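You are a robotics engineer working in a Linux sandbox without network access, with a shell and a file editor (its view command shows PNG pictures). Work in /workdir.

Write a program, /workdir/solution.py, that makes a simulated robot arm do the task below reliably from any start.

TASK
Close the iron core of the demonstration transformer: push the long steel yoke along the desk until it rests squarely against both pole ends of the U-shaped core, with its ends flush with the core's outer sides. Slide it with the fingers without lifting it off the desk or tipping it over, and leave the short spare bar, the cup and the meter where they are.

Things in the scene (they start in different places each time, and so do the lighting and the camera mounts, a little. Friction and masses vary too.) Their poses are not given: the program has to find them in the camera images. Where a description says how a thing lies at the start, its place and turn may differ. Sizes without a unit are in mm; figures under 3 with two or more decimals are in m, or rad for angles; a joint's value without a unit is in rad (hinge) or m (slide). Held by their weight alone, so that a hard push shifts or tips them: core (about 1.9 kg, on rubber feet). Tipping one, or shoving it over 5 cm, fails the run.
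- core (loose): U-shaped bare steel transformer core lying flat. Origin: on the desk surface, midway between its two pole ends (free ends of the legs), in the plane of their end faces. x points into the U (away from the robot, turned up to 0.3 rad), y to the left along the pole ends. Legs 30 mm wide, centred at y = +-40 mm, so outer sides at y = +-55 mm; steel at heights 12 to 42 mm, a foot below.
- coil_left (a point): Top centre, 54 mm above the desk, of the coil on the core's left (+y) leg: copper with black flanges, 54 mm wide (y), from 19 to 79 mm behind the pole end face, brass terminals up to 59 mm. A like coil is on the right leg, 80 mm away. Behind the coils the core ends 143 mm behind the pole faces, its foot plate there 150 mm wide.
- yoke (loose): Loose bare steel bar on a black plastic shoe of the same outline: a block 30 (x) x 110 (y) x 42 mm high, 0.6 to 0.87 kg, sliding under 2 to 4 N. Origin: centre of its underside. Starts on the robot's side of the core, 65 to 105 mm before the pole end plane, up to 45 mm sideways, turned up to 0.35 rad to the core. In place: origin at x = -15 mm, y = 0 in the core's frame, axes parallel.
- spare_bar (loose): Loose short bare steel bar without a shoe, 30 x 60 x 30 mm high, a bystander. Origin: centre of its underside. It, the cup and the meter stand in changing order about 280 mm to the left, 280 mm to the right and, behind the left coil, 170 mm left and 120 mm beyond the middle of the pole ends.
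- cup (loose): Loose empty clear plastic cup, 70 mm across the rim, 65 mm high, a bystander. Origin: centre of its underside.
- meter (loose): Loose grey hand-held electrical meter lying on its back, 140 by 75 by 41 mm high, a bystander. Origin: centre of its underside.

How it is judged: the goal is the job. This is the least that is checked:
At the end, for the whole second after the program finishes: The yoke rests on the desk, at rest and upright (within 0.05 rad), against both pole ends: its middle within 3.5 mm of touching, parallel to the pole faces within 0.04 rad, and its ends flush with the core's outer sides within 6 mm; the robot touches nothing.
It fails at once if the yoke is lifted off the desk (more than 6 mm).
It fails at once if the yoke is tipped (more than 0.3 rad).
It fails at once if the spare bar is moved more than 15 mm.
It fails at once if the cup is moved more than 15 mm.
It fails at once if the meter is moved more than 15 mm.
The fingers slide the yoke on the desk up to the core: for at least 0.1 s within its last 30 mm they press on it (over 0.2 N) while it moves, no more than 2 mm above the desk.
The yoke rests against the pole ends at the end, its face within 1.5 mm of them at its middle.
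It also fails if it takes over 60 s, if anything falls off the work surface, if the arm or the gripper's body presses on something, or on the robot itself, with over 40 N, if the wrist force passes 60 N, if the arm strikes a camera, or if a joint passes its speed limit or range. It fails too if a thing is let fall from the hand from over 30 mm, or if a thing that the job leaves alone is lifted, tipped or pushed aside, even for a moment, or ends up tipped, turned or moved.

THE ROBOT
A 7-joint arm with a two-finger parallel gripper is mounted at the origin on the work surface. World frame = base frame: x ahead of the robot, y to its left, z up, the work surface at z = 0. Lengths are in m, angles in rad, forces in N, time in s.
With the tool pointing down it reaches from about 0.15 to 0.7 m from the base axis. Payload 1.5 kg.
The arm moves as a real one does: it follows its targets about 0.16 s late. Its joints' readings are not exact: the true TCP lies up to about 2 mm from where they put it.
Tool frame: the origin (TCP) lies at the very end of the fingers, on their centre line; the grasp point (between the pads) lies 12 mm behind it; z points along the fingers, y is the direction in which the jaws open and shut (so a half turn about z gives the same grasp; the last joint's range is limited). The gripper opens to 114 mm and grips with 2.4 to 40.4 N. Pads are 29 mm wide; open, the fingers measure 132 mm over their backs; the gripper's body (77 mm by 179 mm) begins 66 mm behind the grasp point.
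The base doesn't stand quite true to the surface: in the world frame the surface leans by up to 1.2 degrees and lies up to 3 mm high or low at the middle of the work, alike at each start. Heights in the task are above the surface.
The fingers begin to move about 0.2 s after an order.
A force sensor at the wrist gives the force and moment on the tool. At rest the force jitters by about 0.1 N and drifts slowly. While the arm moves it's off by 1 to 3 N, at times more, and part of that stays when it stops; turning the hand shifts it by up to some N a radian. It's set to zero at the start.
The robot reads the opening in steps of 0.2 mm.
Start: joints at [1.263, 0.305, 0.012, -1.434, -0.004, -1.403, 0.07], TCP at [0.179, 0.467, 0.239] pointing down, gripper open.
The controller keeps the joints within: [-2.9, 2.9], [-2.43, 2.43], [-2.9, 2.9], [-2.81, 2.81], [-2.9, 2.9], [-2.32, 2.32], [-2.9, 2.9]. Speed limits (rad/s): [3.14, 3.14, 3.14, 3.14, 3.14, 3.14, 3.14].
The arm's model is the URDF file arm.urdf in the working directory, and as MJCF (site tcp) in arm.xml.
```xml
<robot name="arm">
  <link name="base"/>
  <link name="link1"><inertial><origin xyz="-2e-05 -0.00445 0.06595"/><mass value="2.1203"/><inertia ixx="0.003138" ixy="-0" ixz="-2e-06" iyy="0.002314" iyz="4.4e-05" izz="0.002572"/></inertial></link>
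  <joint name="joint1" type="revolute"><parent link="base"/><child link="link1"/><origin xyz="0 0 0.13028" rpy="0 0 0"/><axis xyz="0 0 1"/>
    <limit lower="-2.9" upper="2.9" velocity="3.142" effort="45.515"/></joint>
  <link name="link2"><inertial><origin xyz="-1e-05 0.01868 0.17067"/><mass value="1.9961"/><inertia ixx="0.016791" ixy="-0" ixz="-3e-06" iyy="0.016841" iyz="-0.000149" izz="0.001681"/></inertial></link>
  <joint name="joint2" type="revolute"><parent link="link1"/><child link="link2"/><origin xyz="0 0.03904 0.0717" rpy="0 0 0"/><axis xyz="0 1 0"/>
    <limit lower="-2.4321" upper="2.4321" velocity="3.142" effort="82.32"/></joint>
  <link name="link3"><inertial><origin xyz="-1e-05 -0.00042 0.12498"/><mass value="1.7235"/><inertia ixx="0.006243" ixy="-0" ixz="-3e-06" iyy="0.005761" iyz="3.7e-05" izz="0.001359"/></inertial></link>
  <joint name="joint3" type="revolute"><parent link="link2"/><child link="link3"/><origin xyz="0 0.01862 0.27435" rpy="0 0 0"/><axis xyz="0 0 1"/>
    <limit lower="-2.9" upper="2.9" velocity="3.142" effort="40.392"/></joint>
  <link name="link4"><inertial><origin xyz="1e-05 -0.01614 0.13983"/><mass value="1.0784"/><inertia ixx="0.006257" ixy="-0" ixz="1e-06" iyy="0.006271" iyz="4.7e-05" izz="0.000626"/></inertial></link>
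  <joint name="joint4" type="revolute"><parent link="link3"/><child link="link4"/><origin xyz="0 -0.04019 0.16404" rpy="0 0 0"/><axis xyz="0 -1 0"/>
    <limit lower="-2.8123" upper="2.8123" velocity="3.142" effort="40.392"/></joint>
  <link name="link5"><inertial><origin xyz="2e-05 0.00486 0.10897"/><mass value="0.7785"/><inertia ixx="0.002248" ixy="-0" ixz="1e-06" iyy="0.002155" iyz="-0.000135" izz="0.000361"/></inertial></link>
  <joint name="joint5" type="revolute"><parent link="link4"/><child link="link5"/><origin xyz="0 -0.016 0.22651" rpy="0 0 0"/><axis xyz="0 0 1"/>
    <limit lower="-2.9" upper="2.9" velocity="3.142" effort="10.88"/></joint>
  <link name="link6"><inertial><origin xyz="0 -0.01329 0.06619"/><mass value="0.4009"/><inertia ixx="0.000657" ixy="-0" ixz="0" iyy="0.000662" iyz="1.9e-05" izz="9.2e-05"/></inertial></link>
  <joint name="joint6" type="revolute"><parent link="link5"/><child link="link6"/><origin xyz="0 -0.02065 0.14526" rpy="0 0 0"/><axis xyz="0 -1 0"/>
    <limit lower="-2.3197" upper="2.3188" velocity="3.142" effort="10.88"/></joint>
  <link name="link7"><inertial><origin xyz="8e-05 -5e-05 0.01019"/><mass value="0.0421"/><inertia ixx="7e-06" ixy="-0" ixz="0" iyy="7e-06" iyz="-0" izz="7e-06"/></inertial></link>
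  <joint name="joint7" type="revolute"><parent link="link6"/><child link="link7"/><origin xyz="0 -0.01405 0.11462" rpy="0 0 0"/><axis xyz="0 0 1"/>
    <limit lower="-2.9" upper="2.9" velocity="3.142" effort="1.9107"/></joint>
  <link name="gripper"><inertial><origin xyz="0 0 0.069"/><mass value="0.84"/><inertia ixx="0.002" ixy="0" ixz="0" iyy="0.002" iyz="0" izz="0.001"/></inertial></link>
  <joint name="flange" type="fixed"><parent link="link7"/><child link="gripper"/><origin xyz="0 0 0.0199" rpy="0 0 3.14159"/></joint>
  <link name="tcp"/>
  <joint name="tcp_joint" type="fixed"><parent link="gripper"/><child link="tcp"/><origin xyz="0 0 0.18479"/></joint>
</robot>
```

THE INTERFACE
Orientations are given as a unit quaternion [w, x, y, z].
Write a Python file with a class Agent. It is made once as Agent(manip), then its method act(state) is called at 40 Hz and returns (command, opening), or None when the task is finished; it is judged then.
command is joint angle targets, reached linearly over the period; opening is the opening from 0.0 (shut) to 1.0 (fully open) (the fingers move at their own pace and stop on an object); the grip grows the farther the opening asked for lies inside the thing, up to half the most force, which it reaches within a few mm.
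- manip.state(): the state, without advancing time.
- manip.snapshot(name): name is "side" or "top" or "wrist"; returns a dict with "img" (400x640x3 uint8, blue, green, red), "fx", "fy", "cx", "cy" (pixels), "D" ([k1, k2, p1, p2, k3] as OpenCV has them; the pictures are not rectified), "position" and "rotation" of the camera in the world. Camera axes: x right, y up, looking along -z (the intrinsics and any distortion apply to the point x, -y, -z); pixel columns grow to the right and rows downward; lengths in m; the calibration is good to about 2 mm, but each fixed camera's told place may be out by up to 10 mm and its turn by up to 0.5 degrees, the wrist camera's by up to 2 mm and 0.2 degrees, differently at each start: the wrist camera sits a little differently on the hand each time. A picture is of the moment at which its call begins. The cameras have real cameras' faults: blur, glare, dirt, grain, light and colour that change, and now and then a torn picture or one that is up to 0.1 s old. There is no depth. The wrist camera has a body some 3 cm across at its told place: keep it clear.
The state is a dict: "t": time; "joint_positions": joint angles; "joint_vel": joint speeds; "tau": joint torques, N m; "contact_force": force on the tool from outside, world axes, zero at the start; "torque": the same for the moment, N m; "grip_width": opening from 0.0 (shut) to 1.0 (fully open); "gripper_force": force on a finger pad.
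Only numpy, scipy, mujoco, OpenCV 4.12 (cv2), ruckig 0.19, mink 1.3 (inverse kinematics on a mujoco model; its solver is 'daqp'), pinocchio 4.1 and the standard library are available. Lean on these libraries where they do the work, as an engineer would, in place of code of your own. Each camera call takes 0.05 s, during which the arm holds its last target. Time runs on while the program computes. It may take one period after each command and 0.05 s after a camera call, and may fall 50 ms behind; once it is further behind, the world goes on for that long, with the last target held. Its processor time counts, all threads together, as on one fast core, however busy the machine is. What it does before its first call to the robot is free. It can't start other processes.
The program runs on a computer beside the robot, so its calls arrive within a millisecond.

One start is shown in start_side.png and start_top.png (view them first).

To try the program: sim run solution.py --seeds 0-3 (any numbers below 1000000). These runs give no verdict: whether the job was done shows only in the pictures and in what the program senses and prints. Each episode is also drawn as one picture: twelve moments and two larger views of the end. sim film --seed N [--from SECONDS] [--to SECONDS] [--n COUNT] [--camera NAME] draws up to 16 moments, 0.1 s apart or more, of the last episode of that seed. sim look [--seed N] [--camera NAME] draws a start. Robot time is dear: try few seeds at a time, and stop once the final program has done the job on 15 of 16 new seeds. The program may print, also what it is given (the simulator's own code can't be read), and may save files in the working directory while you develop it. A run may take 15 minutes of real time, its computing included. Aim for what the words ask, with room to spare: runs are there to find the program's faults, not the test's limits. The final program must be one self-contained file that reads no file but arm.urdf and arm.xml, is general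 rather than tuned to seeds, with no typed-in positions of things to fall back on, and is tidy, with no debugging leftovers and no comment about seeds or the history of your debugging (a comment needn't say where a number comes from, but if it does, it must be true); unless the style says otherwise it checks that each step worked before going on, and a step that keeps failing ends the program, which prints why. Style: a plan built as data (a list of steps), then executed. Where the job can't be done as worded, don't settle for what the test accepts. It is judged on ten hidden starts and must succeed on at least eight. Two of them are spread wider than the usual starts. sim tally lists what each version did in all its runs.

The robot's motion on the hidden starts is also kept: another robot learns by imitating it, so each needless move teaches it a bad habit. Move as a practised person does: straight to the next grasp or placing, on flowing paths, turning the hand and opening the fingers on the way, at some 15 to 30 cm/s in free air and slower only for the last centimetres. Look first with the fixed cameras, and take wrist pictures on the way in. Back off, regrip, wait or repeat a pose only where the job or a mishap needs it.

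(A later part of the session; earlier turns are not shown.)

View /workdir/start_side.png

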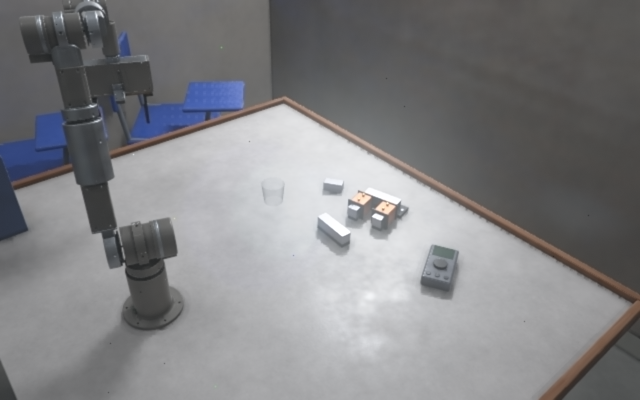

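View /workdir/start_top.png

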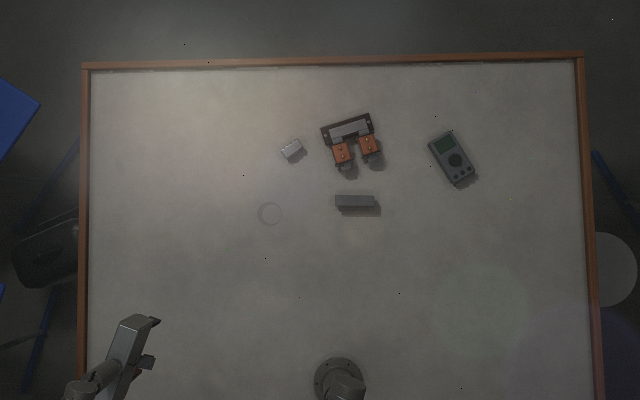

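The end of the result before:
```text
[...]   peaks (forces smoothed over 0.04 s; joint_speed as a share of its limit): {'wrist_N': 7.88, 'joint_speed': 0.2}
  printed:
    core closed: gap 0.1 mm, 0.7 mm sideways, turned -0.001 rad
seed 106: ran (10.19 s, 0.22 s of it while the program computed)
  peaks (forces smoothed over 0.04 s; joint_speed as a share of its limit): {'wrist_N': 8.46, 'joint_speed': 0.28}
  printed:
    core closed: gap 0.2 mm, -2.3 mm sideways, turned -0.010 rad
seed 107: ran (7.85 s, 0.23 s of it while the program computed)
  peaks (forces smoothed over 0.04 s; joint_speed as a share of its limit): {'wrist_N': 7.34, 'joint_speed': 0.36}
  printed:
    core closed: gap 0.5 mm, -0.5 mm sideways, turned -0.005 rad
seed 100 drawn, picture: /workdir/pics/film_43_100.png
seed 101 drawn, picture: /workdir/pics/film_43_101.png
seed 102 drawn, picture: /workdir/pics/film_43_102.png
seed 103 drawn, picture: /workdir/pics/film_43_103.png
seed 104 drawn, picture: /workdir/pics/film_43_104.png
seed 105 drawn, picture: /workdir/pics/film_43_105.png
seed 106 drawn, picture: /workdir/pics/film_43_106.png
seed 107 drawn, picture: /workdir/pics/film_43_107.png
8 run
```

```bash
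cd /workdir; cat > dev/ends.py <<'E'
import sys,cv2,numpy as np
ims=[]
for f in sys.argv[1:]:
    im=cv2.imread(f)[675+90:675+240,190:480];im=cv2.resize(cv2.convertScaleAbs(im,alpha=140/np.median(im)),None,fx=3,fy=3,interpolation=cv2.INTER_CUBIC)
    cv2.putText(im,f.split('_')[-1][:-4],(5,30),0,1,(0,255,255),2);ims.append(im)
cv2.imwrite('dev/v.png',np.vstack([np.hstack(ims[i:i+2]) for i in range(0,len(ims),2)]))
E
python dev/ends.py pics/film_43_10*.png
```

View /workdir/dev/v.png

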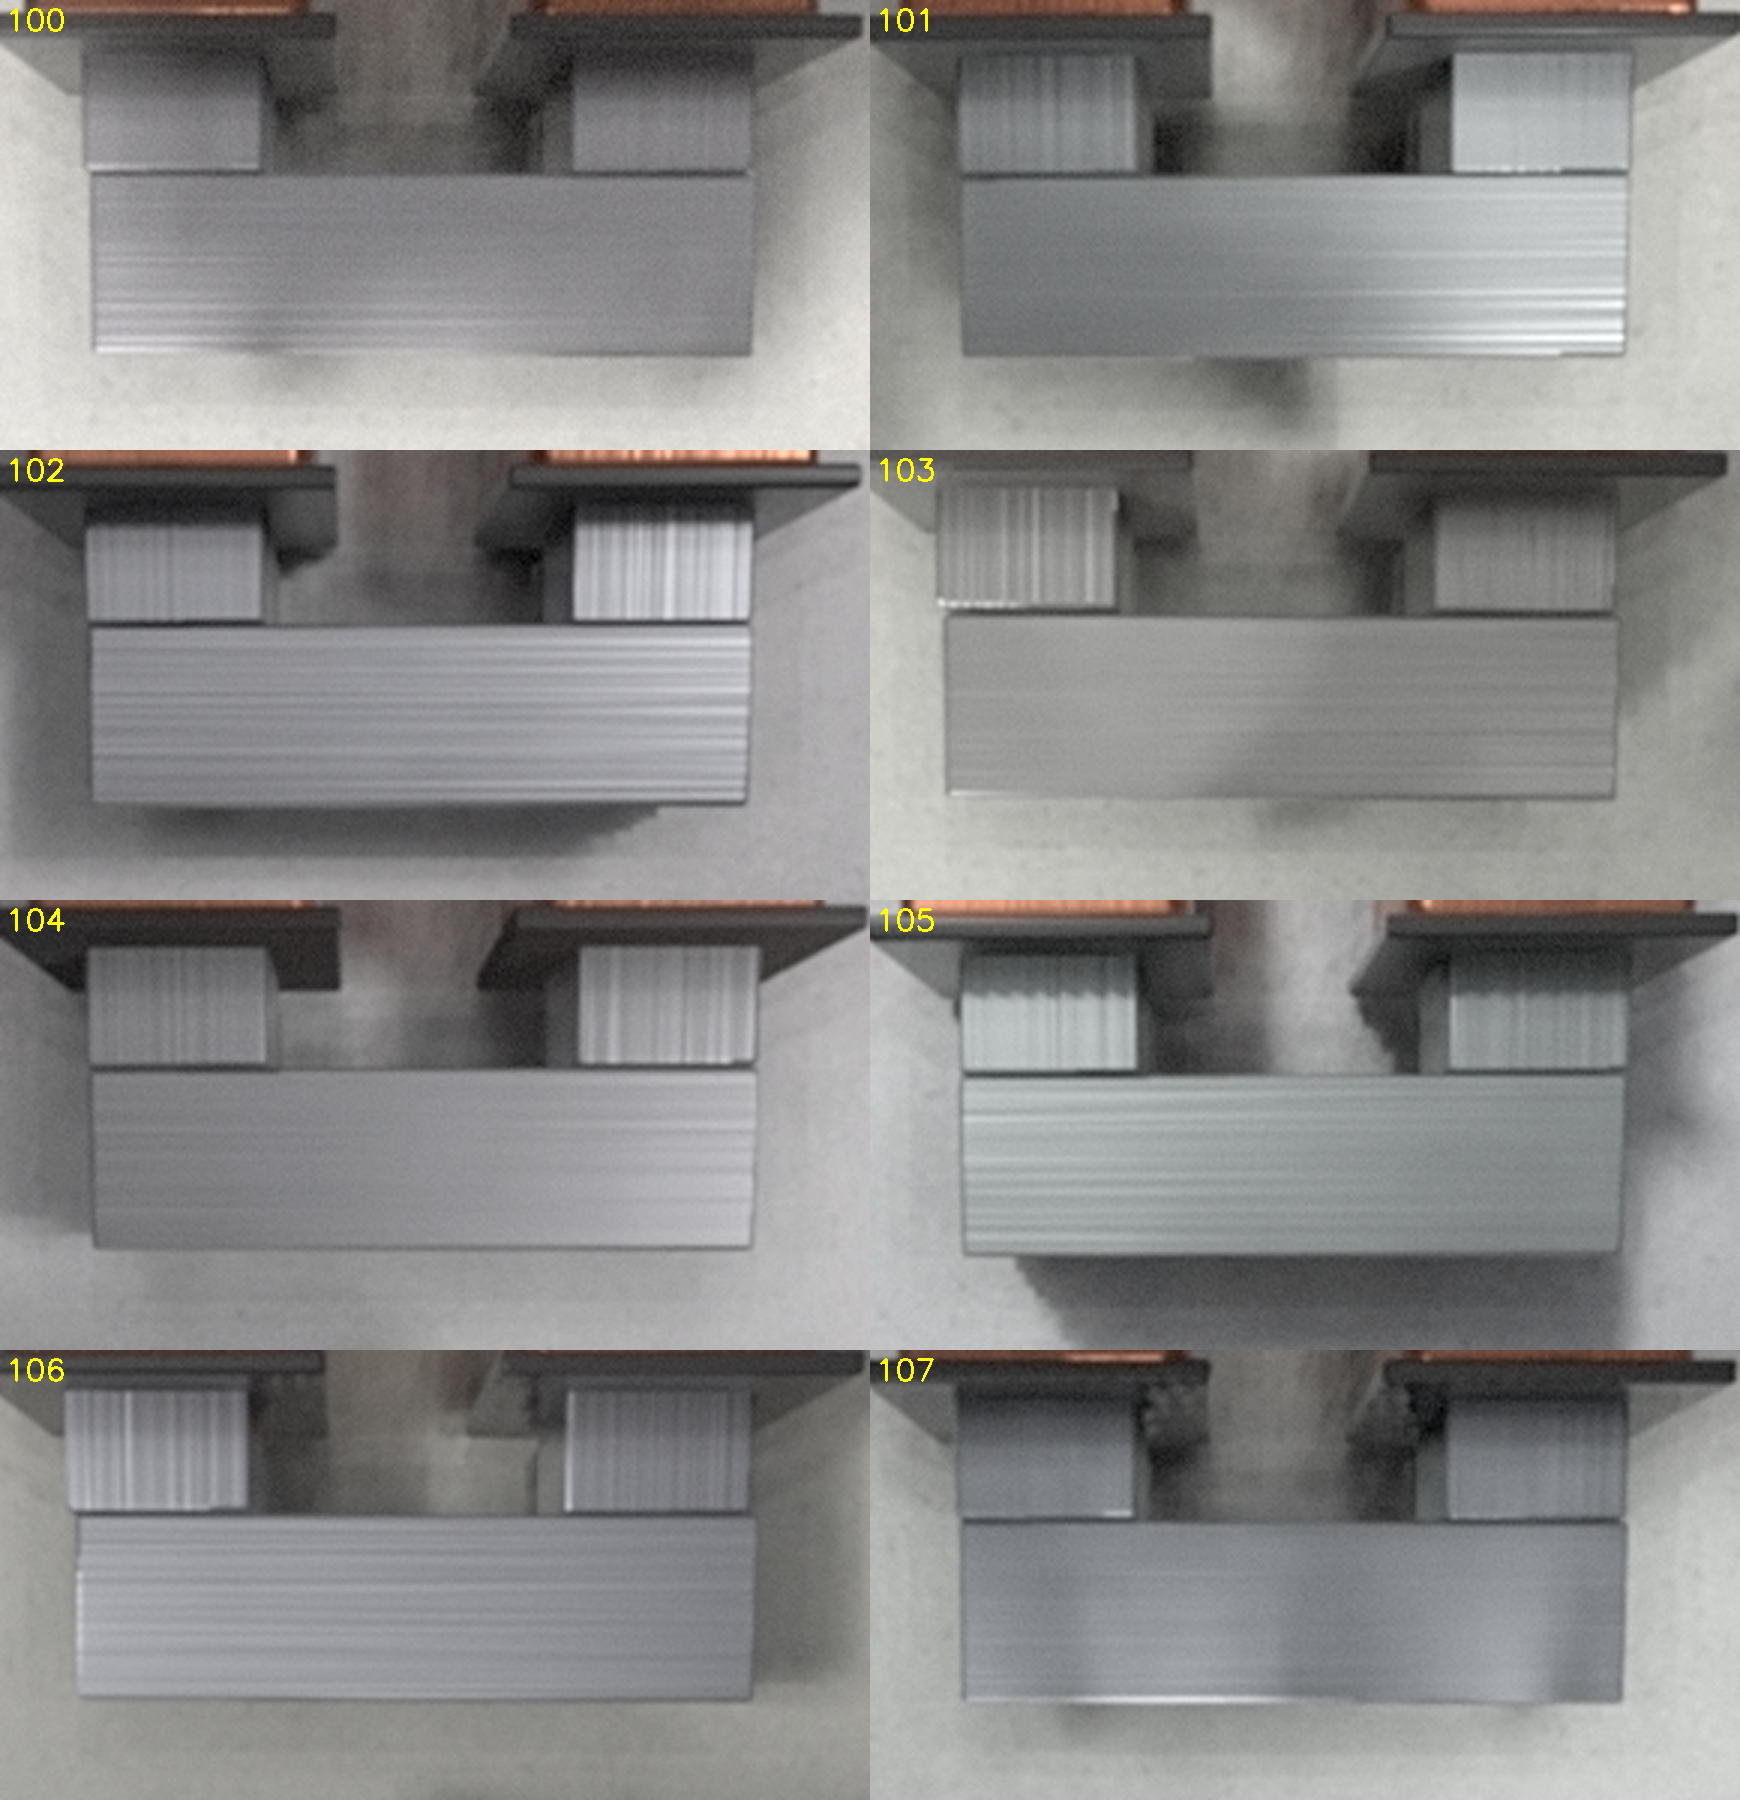

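```bash
cd /workdir; sim run solution.py --seeds 108-115 | tee dev/out.txt; python dev/ends.py $(grep -o '/workdir/pics/[^ ]*png' dev/out.txt); sim film --seed 103 --from 3 --to 9 --n 16 --camera wrist
```

View /workdir/dev/v.png

View /workdir/pics/film_43_106.png

```text
seed 108: ran (7.6 s, 0.23 s of it while the program computed)
  peaks (forces smoothed over 0.04 s; joint_speed as a share of its limit): {'wrist_N': 7.2, 'joint_speed': 0.29}
  printed:
    core closed: gap 0.3 mm, 0.3 mm sideways, turned 0.004 rad
seed 109: ran (7.16 s, 0.13 s of it while the program computed)
  peaks (forces smoothed over 0.04 s; joint_speed as a share of its limit): {'wrist_N': 9.02, 'joint_speed': 0.25}
  printed:
    core closed: gap 0.3 mm, 0.6 mm sideways, turned 0.001 rad
seed 110: ran (7.64 s, 0.19 s of it while the program computed)
  peaks (forces smoothed over 0.04 s; joint_speed as a share of its limit): {'wrist_N': 9.07, 'joint_speed': 0.19}
  printed:
    core closed: gap -0.2 mm, -0.1 mm sideways, turned -0.003 rad
seed 111: ran (7.7 s, 0.23 s of it while the program computed)
  peaks (forces smoothed over 0.04 s; joint_speed as a share of its limit): {'wrist_N': 7.41, 'joint_speed': 0.39}
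  printed:
    core closed: gap 0.7 mm, -1.1 mm sideways, turned -0.002 rad
seed 112: ran (7.78 s, 0.06 s of it while the program computed)
  peaks (forces smoothed over 0.04 s; joint_speed as a share of its limit): {'wrist_N': 7.37, 'joint_speed': 0.2}
  printed:
    core closed: gap 0.5 mm, -0.4 mm sideways, turned -0.000 rad
seed 113: ran (10.26 s, 0.16 s of it while the program computed)
  peaks (forces smoothed over 0.04 s; joint_speed as a share of its limit): {'wrist_N': 9.19, 'joint_speed': 0.2}
  printed:
    core closed: gap 0.4 mm, 0.3 mm sideways, turned -0.009 rad
seed 114: ran (7.96 s, 0.08 s of it while the program computed)
  peaks (forces smoothed over 0.04 s; joint_speed as a share of its limit): {'wrist_N': 7.77, 'joint_speed': 0.28}
  printed:
    core closed: gap 0.2 mm, -0.3 mm sideways, turned -0.002 rad
seed 115: ran (7.58 s, 0.11 s of it while the program computed)
  peaks (forces smoothed over 0.04 s; joint_speed as a share of its limit): {'wrist_N': 8.77, 'joint_speed': 0.21}
  printed:
    core closed: gap 0.4 mm, 1.6 mm sideways, turned -0.002 rad
seed 108 drawn, picture: /workdir/pics/film_51_108.png
seed 109 drawn, picture: /workdir/pics/film_51_109.png
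seed 110 drawn, picture: /workdir/pics/film_51_110.png
seed 111 drawn, picture: /workdir/pics/film_51_111.png
seed 112 drawn, picture: /workdir/pics/film_51_112.png
seed 113 drawn, picture: /workdir/pics/film_51_113.png
seed 114 drawn, picture: /workdir/pics/film_51_114.png
seed 115 drawn, picture: /workdir/pics/film_51_115.png
8 run
picture: /workdir/pics/part_0_103.png
```

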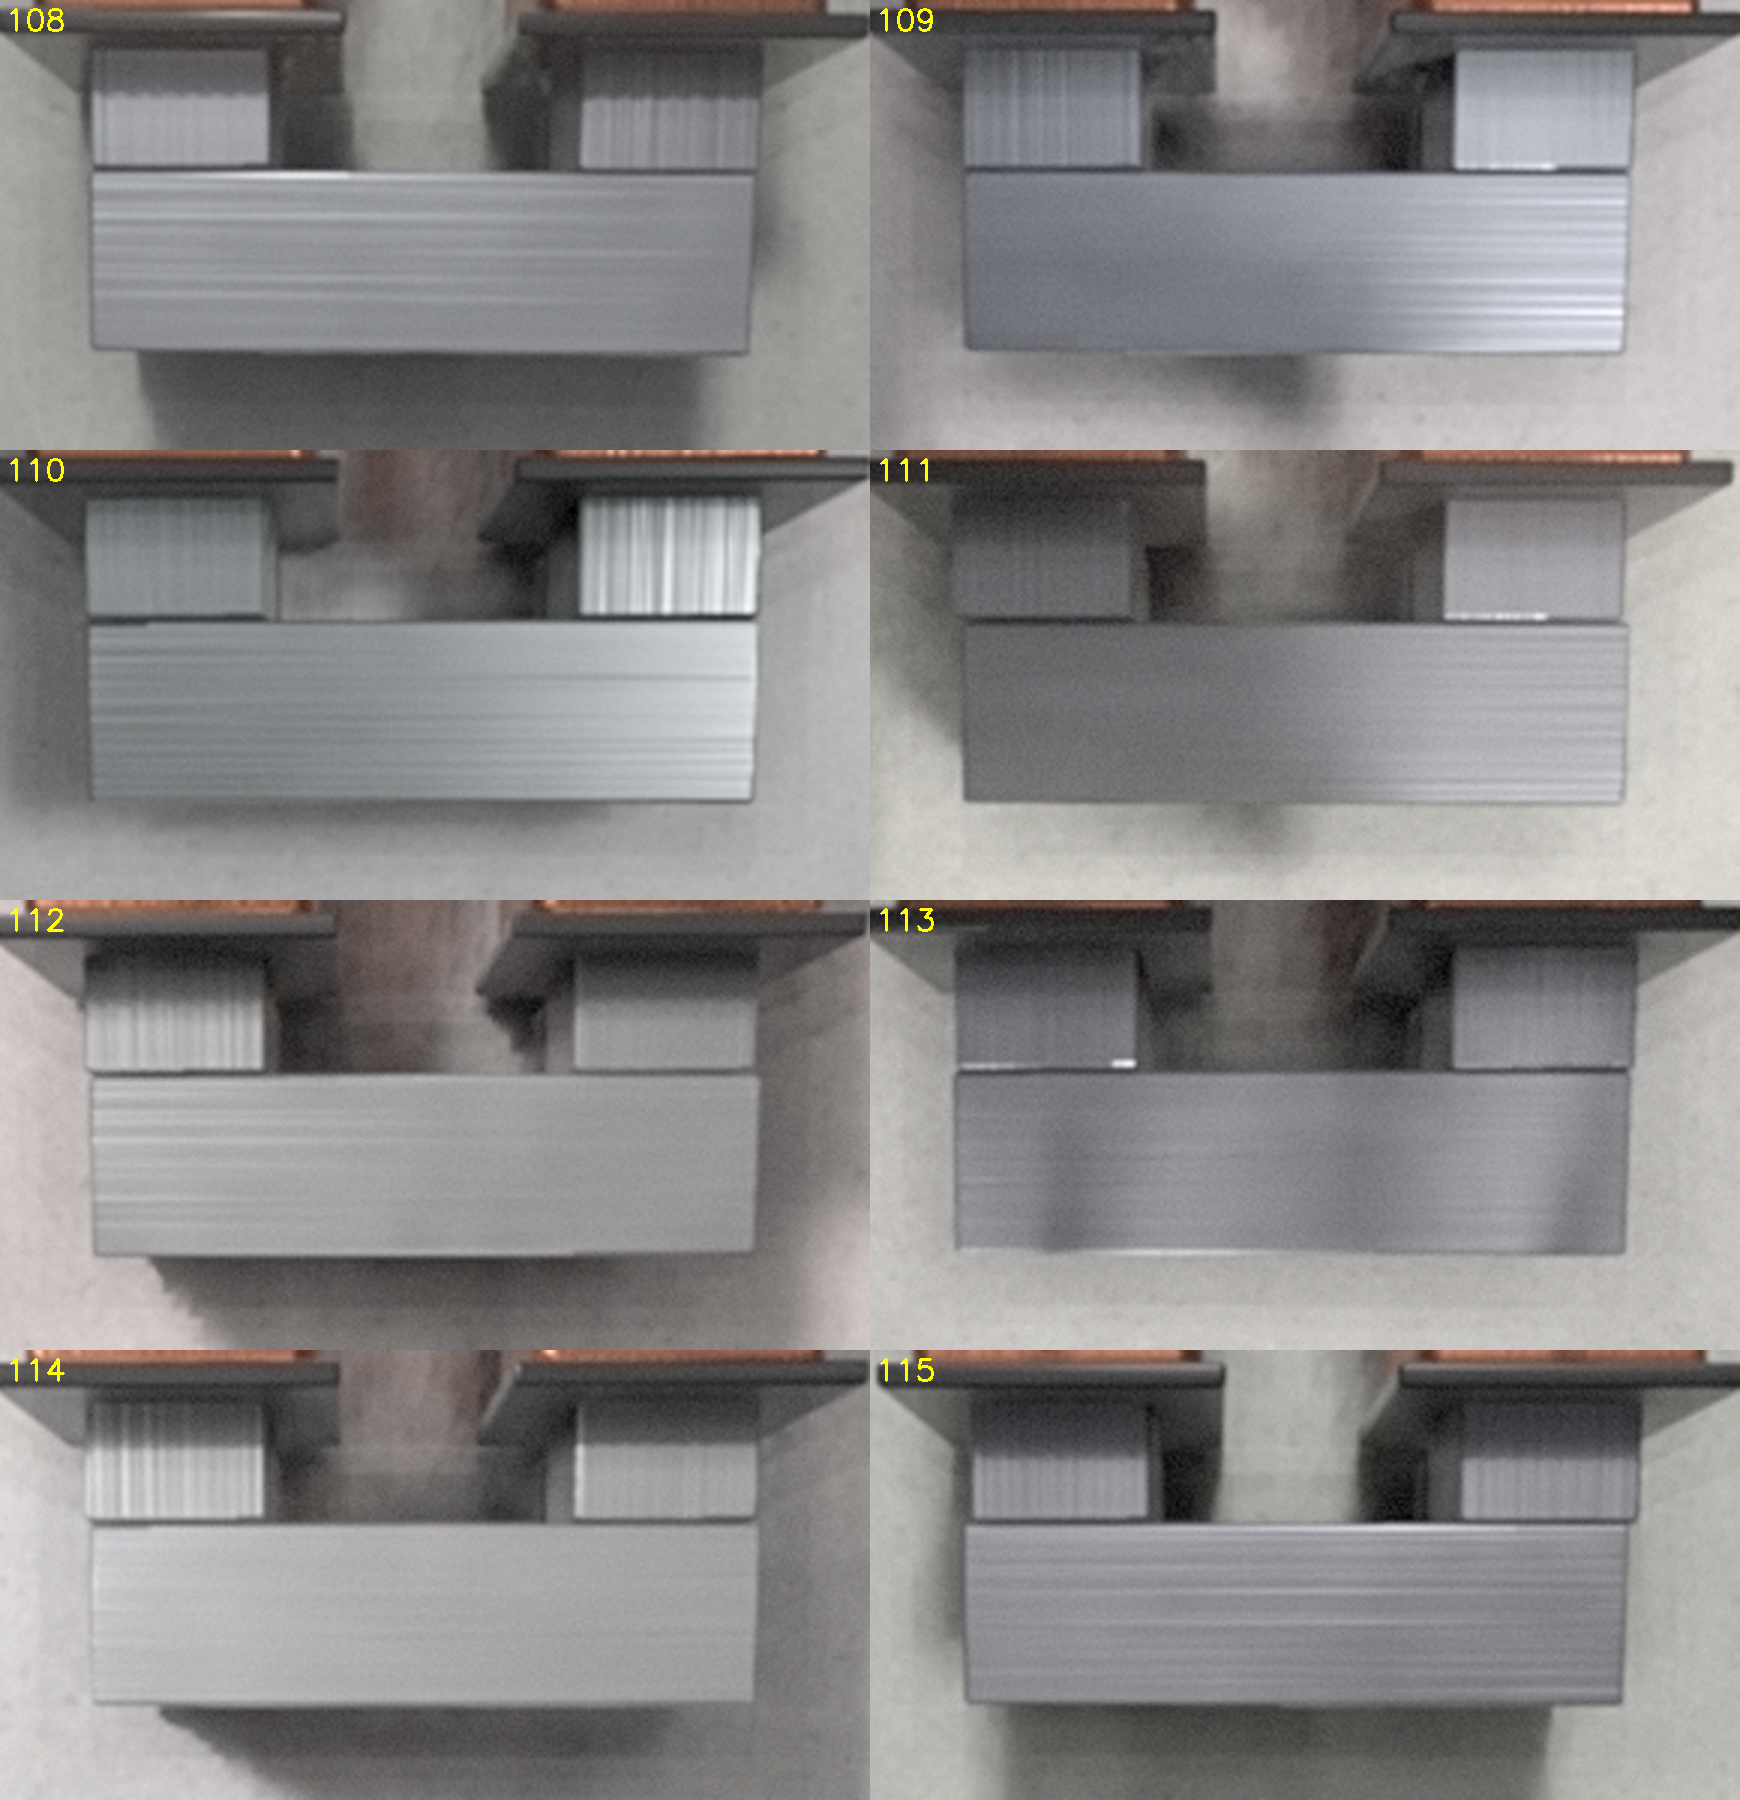

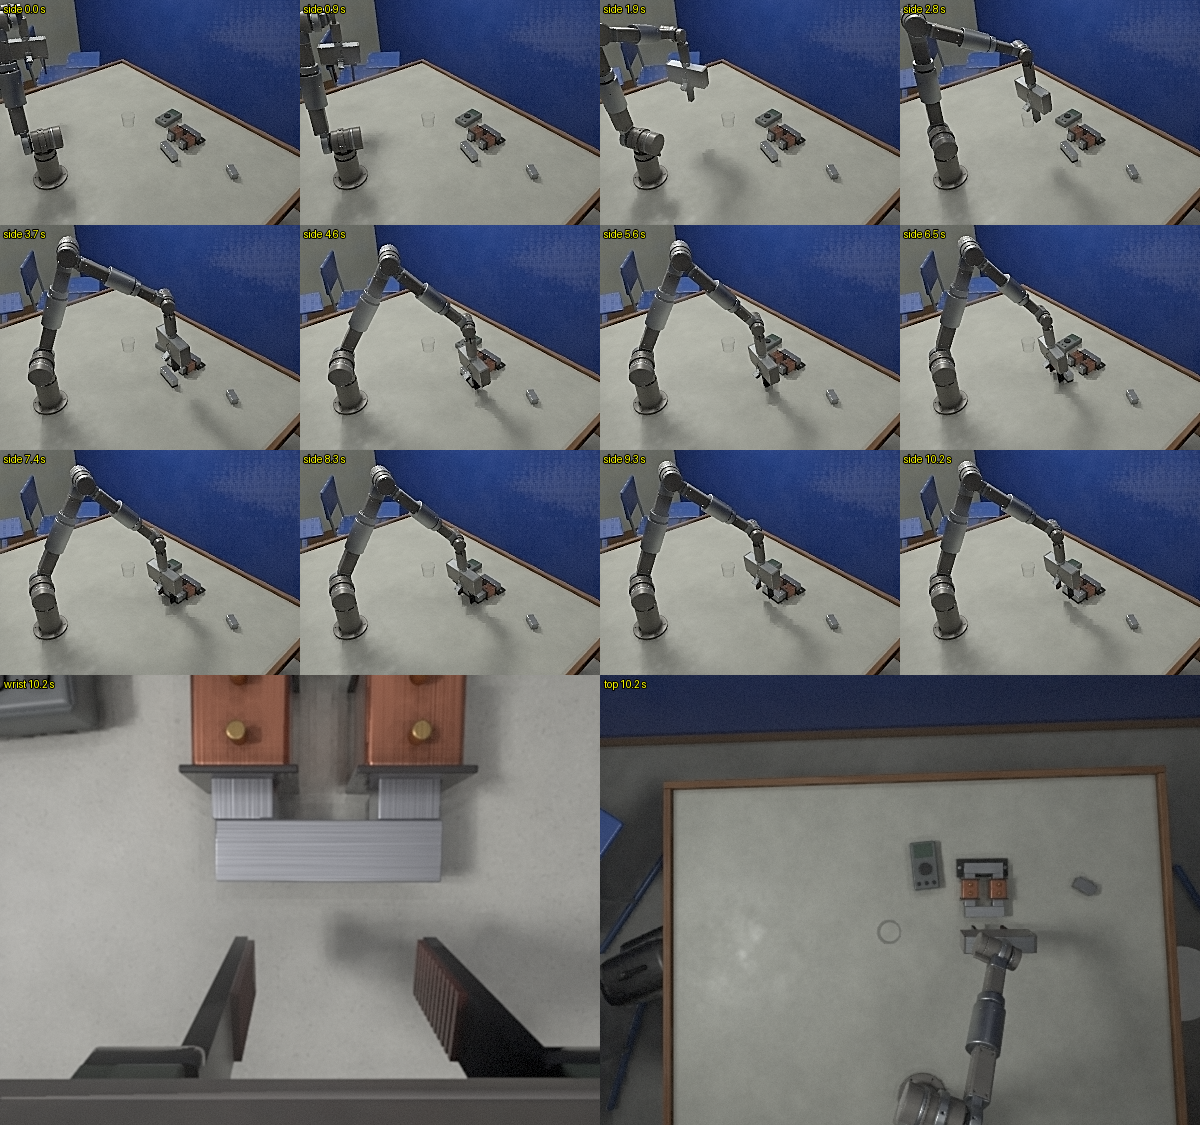

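View /workdir/pics/part_0_103.png

```bash
cd /workdir; grep -n -i -E "dbg|seed|pickle|open\(" solution.py; wc -l solution.py; sim tally | tail -30
```

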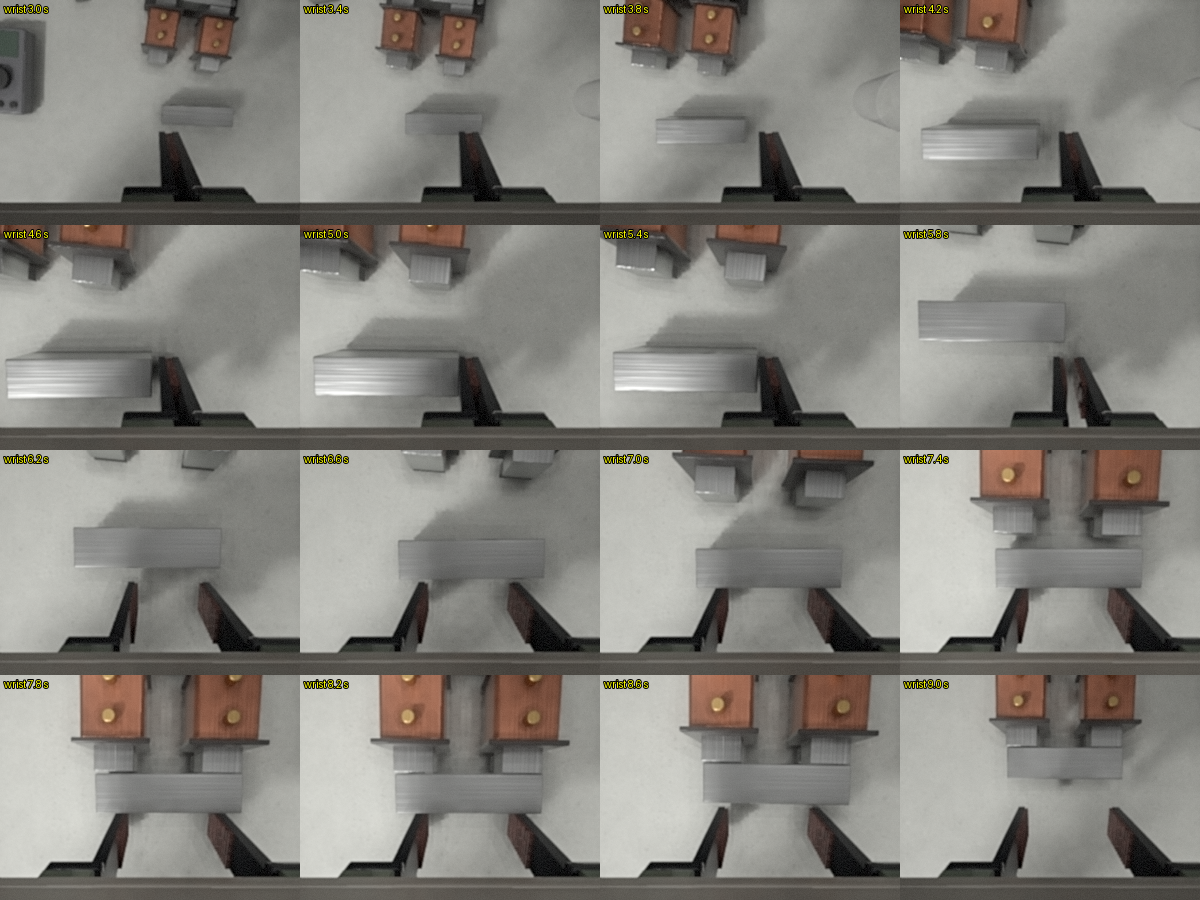

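```text
672 solution.py
version 1, dev/p0.py: 2 runs, on seeds 0-1; peak wrist force 0 N, highest fall 0 mm, largest shift of a thing to be left alone 0 mm
version 2, dev/p1.py: 3 runs, on seeds 1-3; peak wrist force 3 N, highest fall 0 mm, largest shift of a thing to be left alone 0 mm
version 3, dev/w.py: 1 runs, on seeds 2; peak wrist force 7 N, highest fall 0 mm, largest shift of a thing to be left alone 0 mm
version 4, dev/w.py: 3 runs, on seeds 4-6; peak wrist force 0 N, highest fall 0 mm, largest shift of a thing to be left alone 0 mm
version 5, dev/w.py: 3 runs, on seeds 4-6; peak wrist force 8 N, highest fall 0 mm, largest shift of a thing to be left alone 0 mm
version 6, dev/s.py: 16 runs, on seeds 7-22; peak wrist force 0 N, highest fall 0 mm, largest shift of a thing to be left alone 0 mm
version 7, dev/w.py: 4 runs, on seeds 7,9,15,20; peak wrist force 10 N, highest fall 0 mm, largest shift of a thing to be left alone 0 mm
version 8, dev/f.py: 1 runs, on seeds 9; peak wrist force 8 N, highest fall 0 mm, largest shift of a thing to be left alone 0 mm
version 9, dev/w.py: 2 runs, on seeds 16,21; peak wrist force 10 N, highest fall 0 mm, largest shift of a thing to be left alone 0 mm
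version 10, solution.py as it stands: 16 runs, on seeds 100-115; peak wrist force 9 N, highest fall 0 mm, largest shift of a thing to be left alone 0 mm
```

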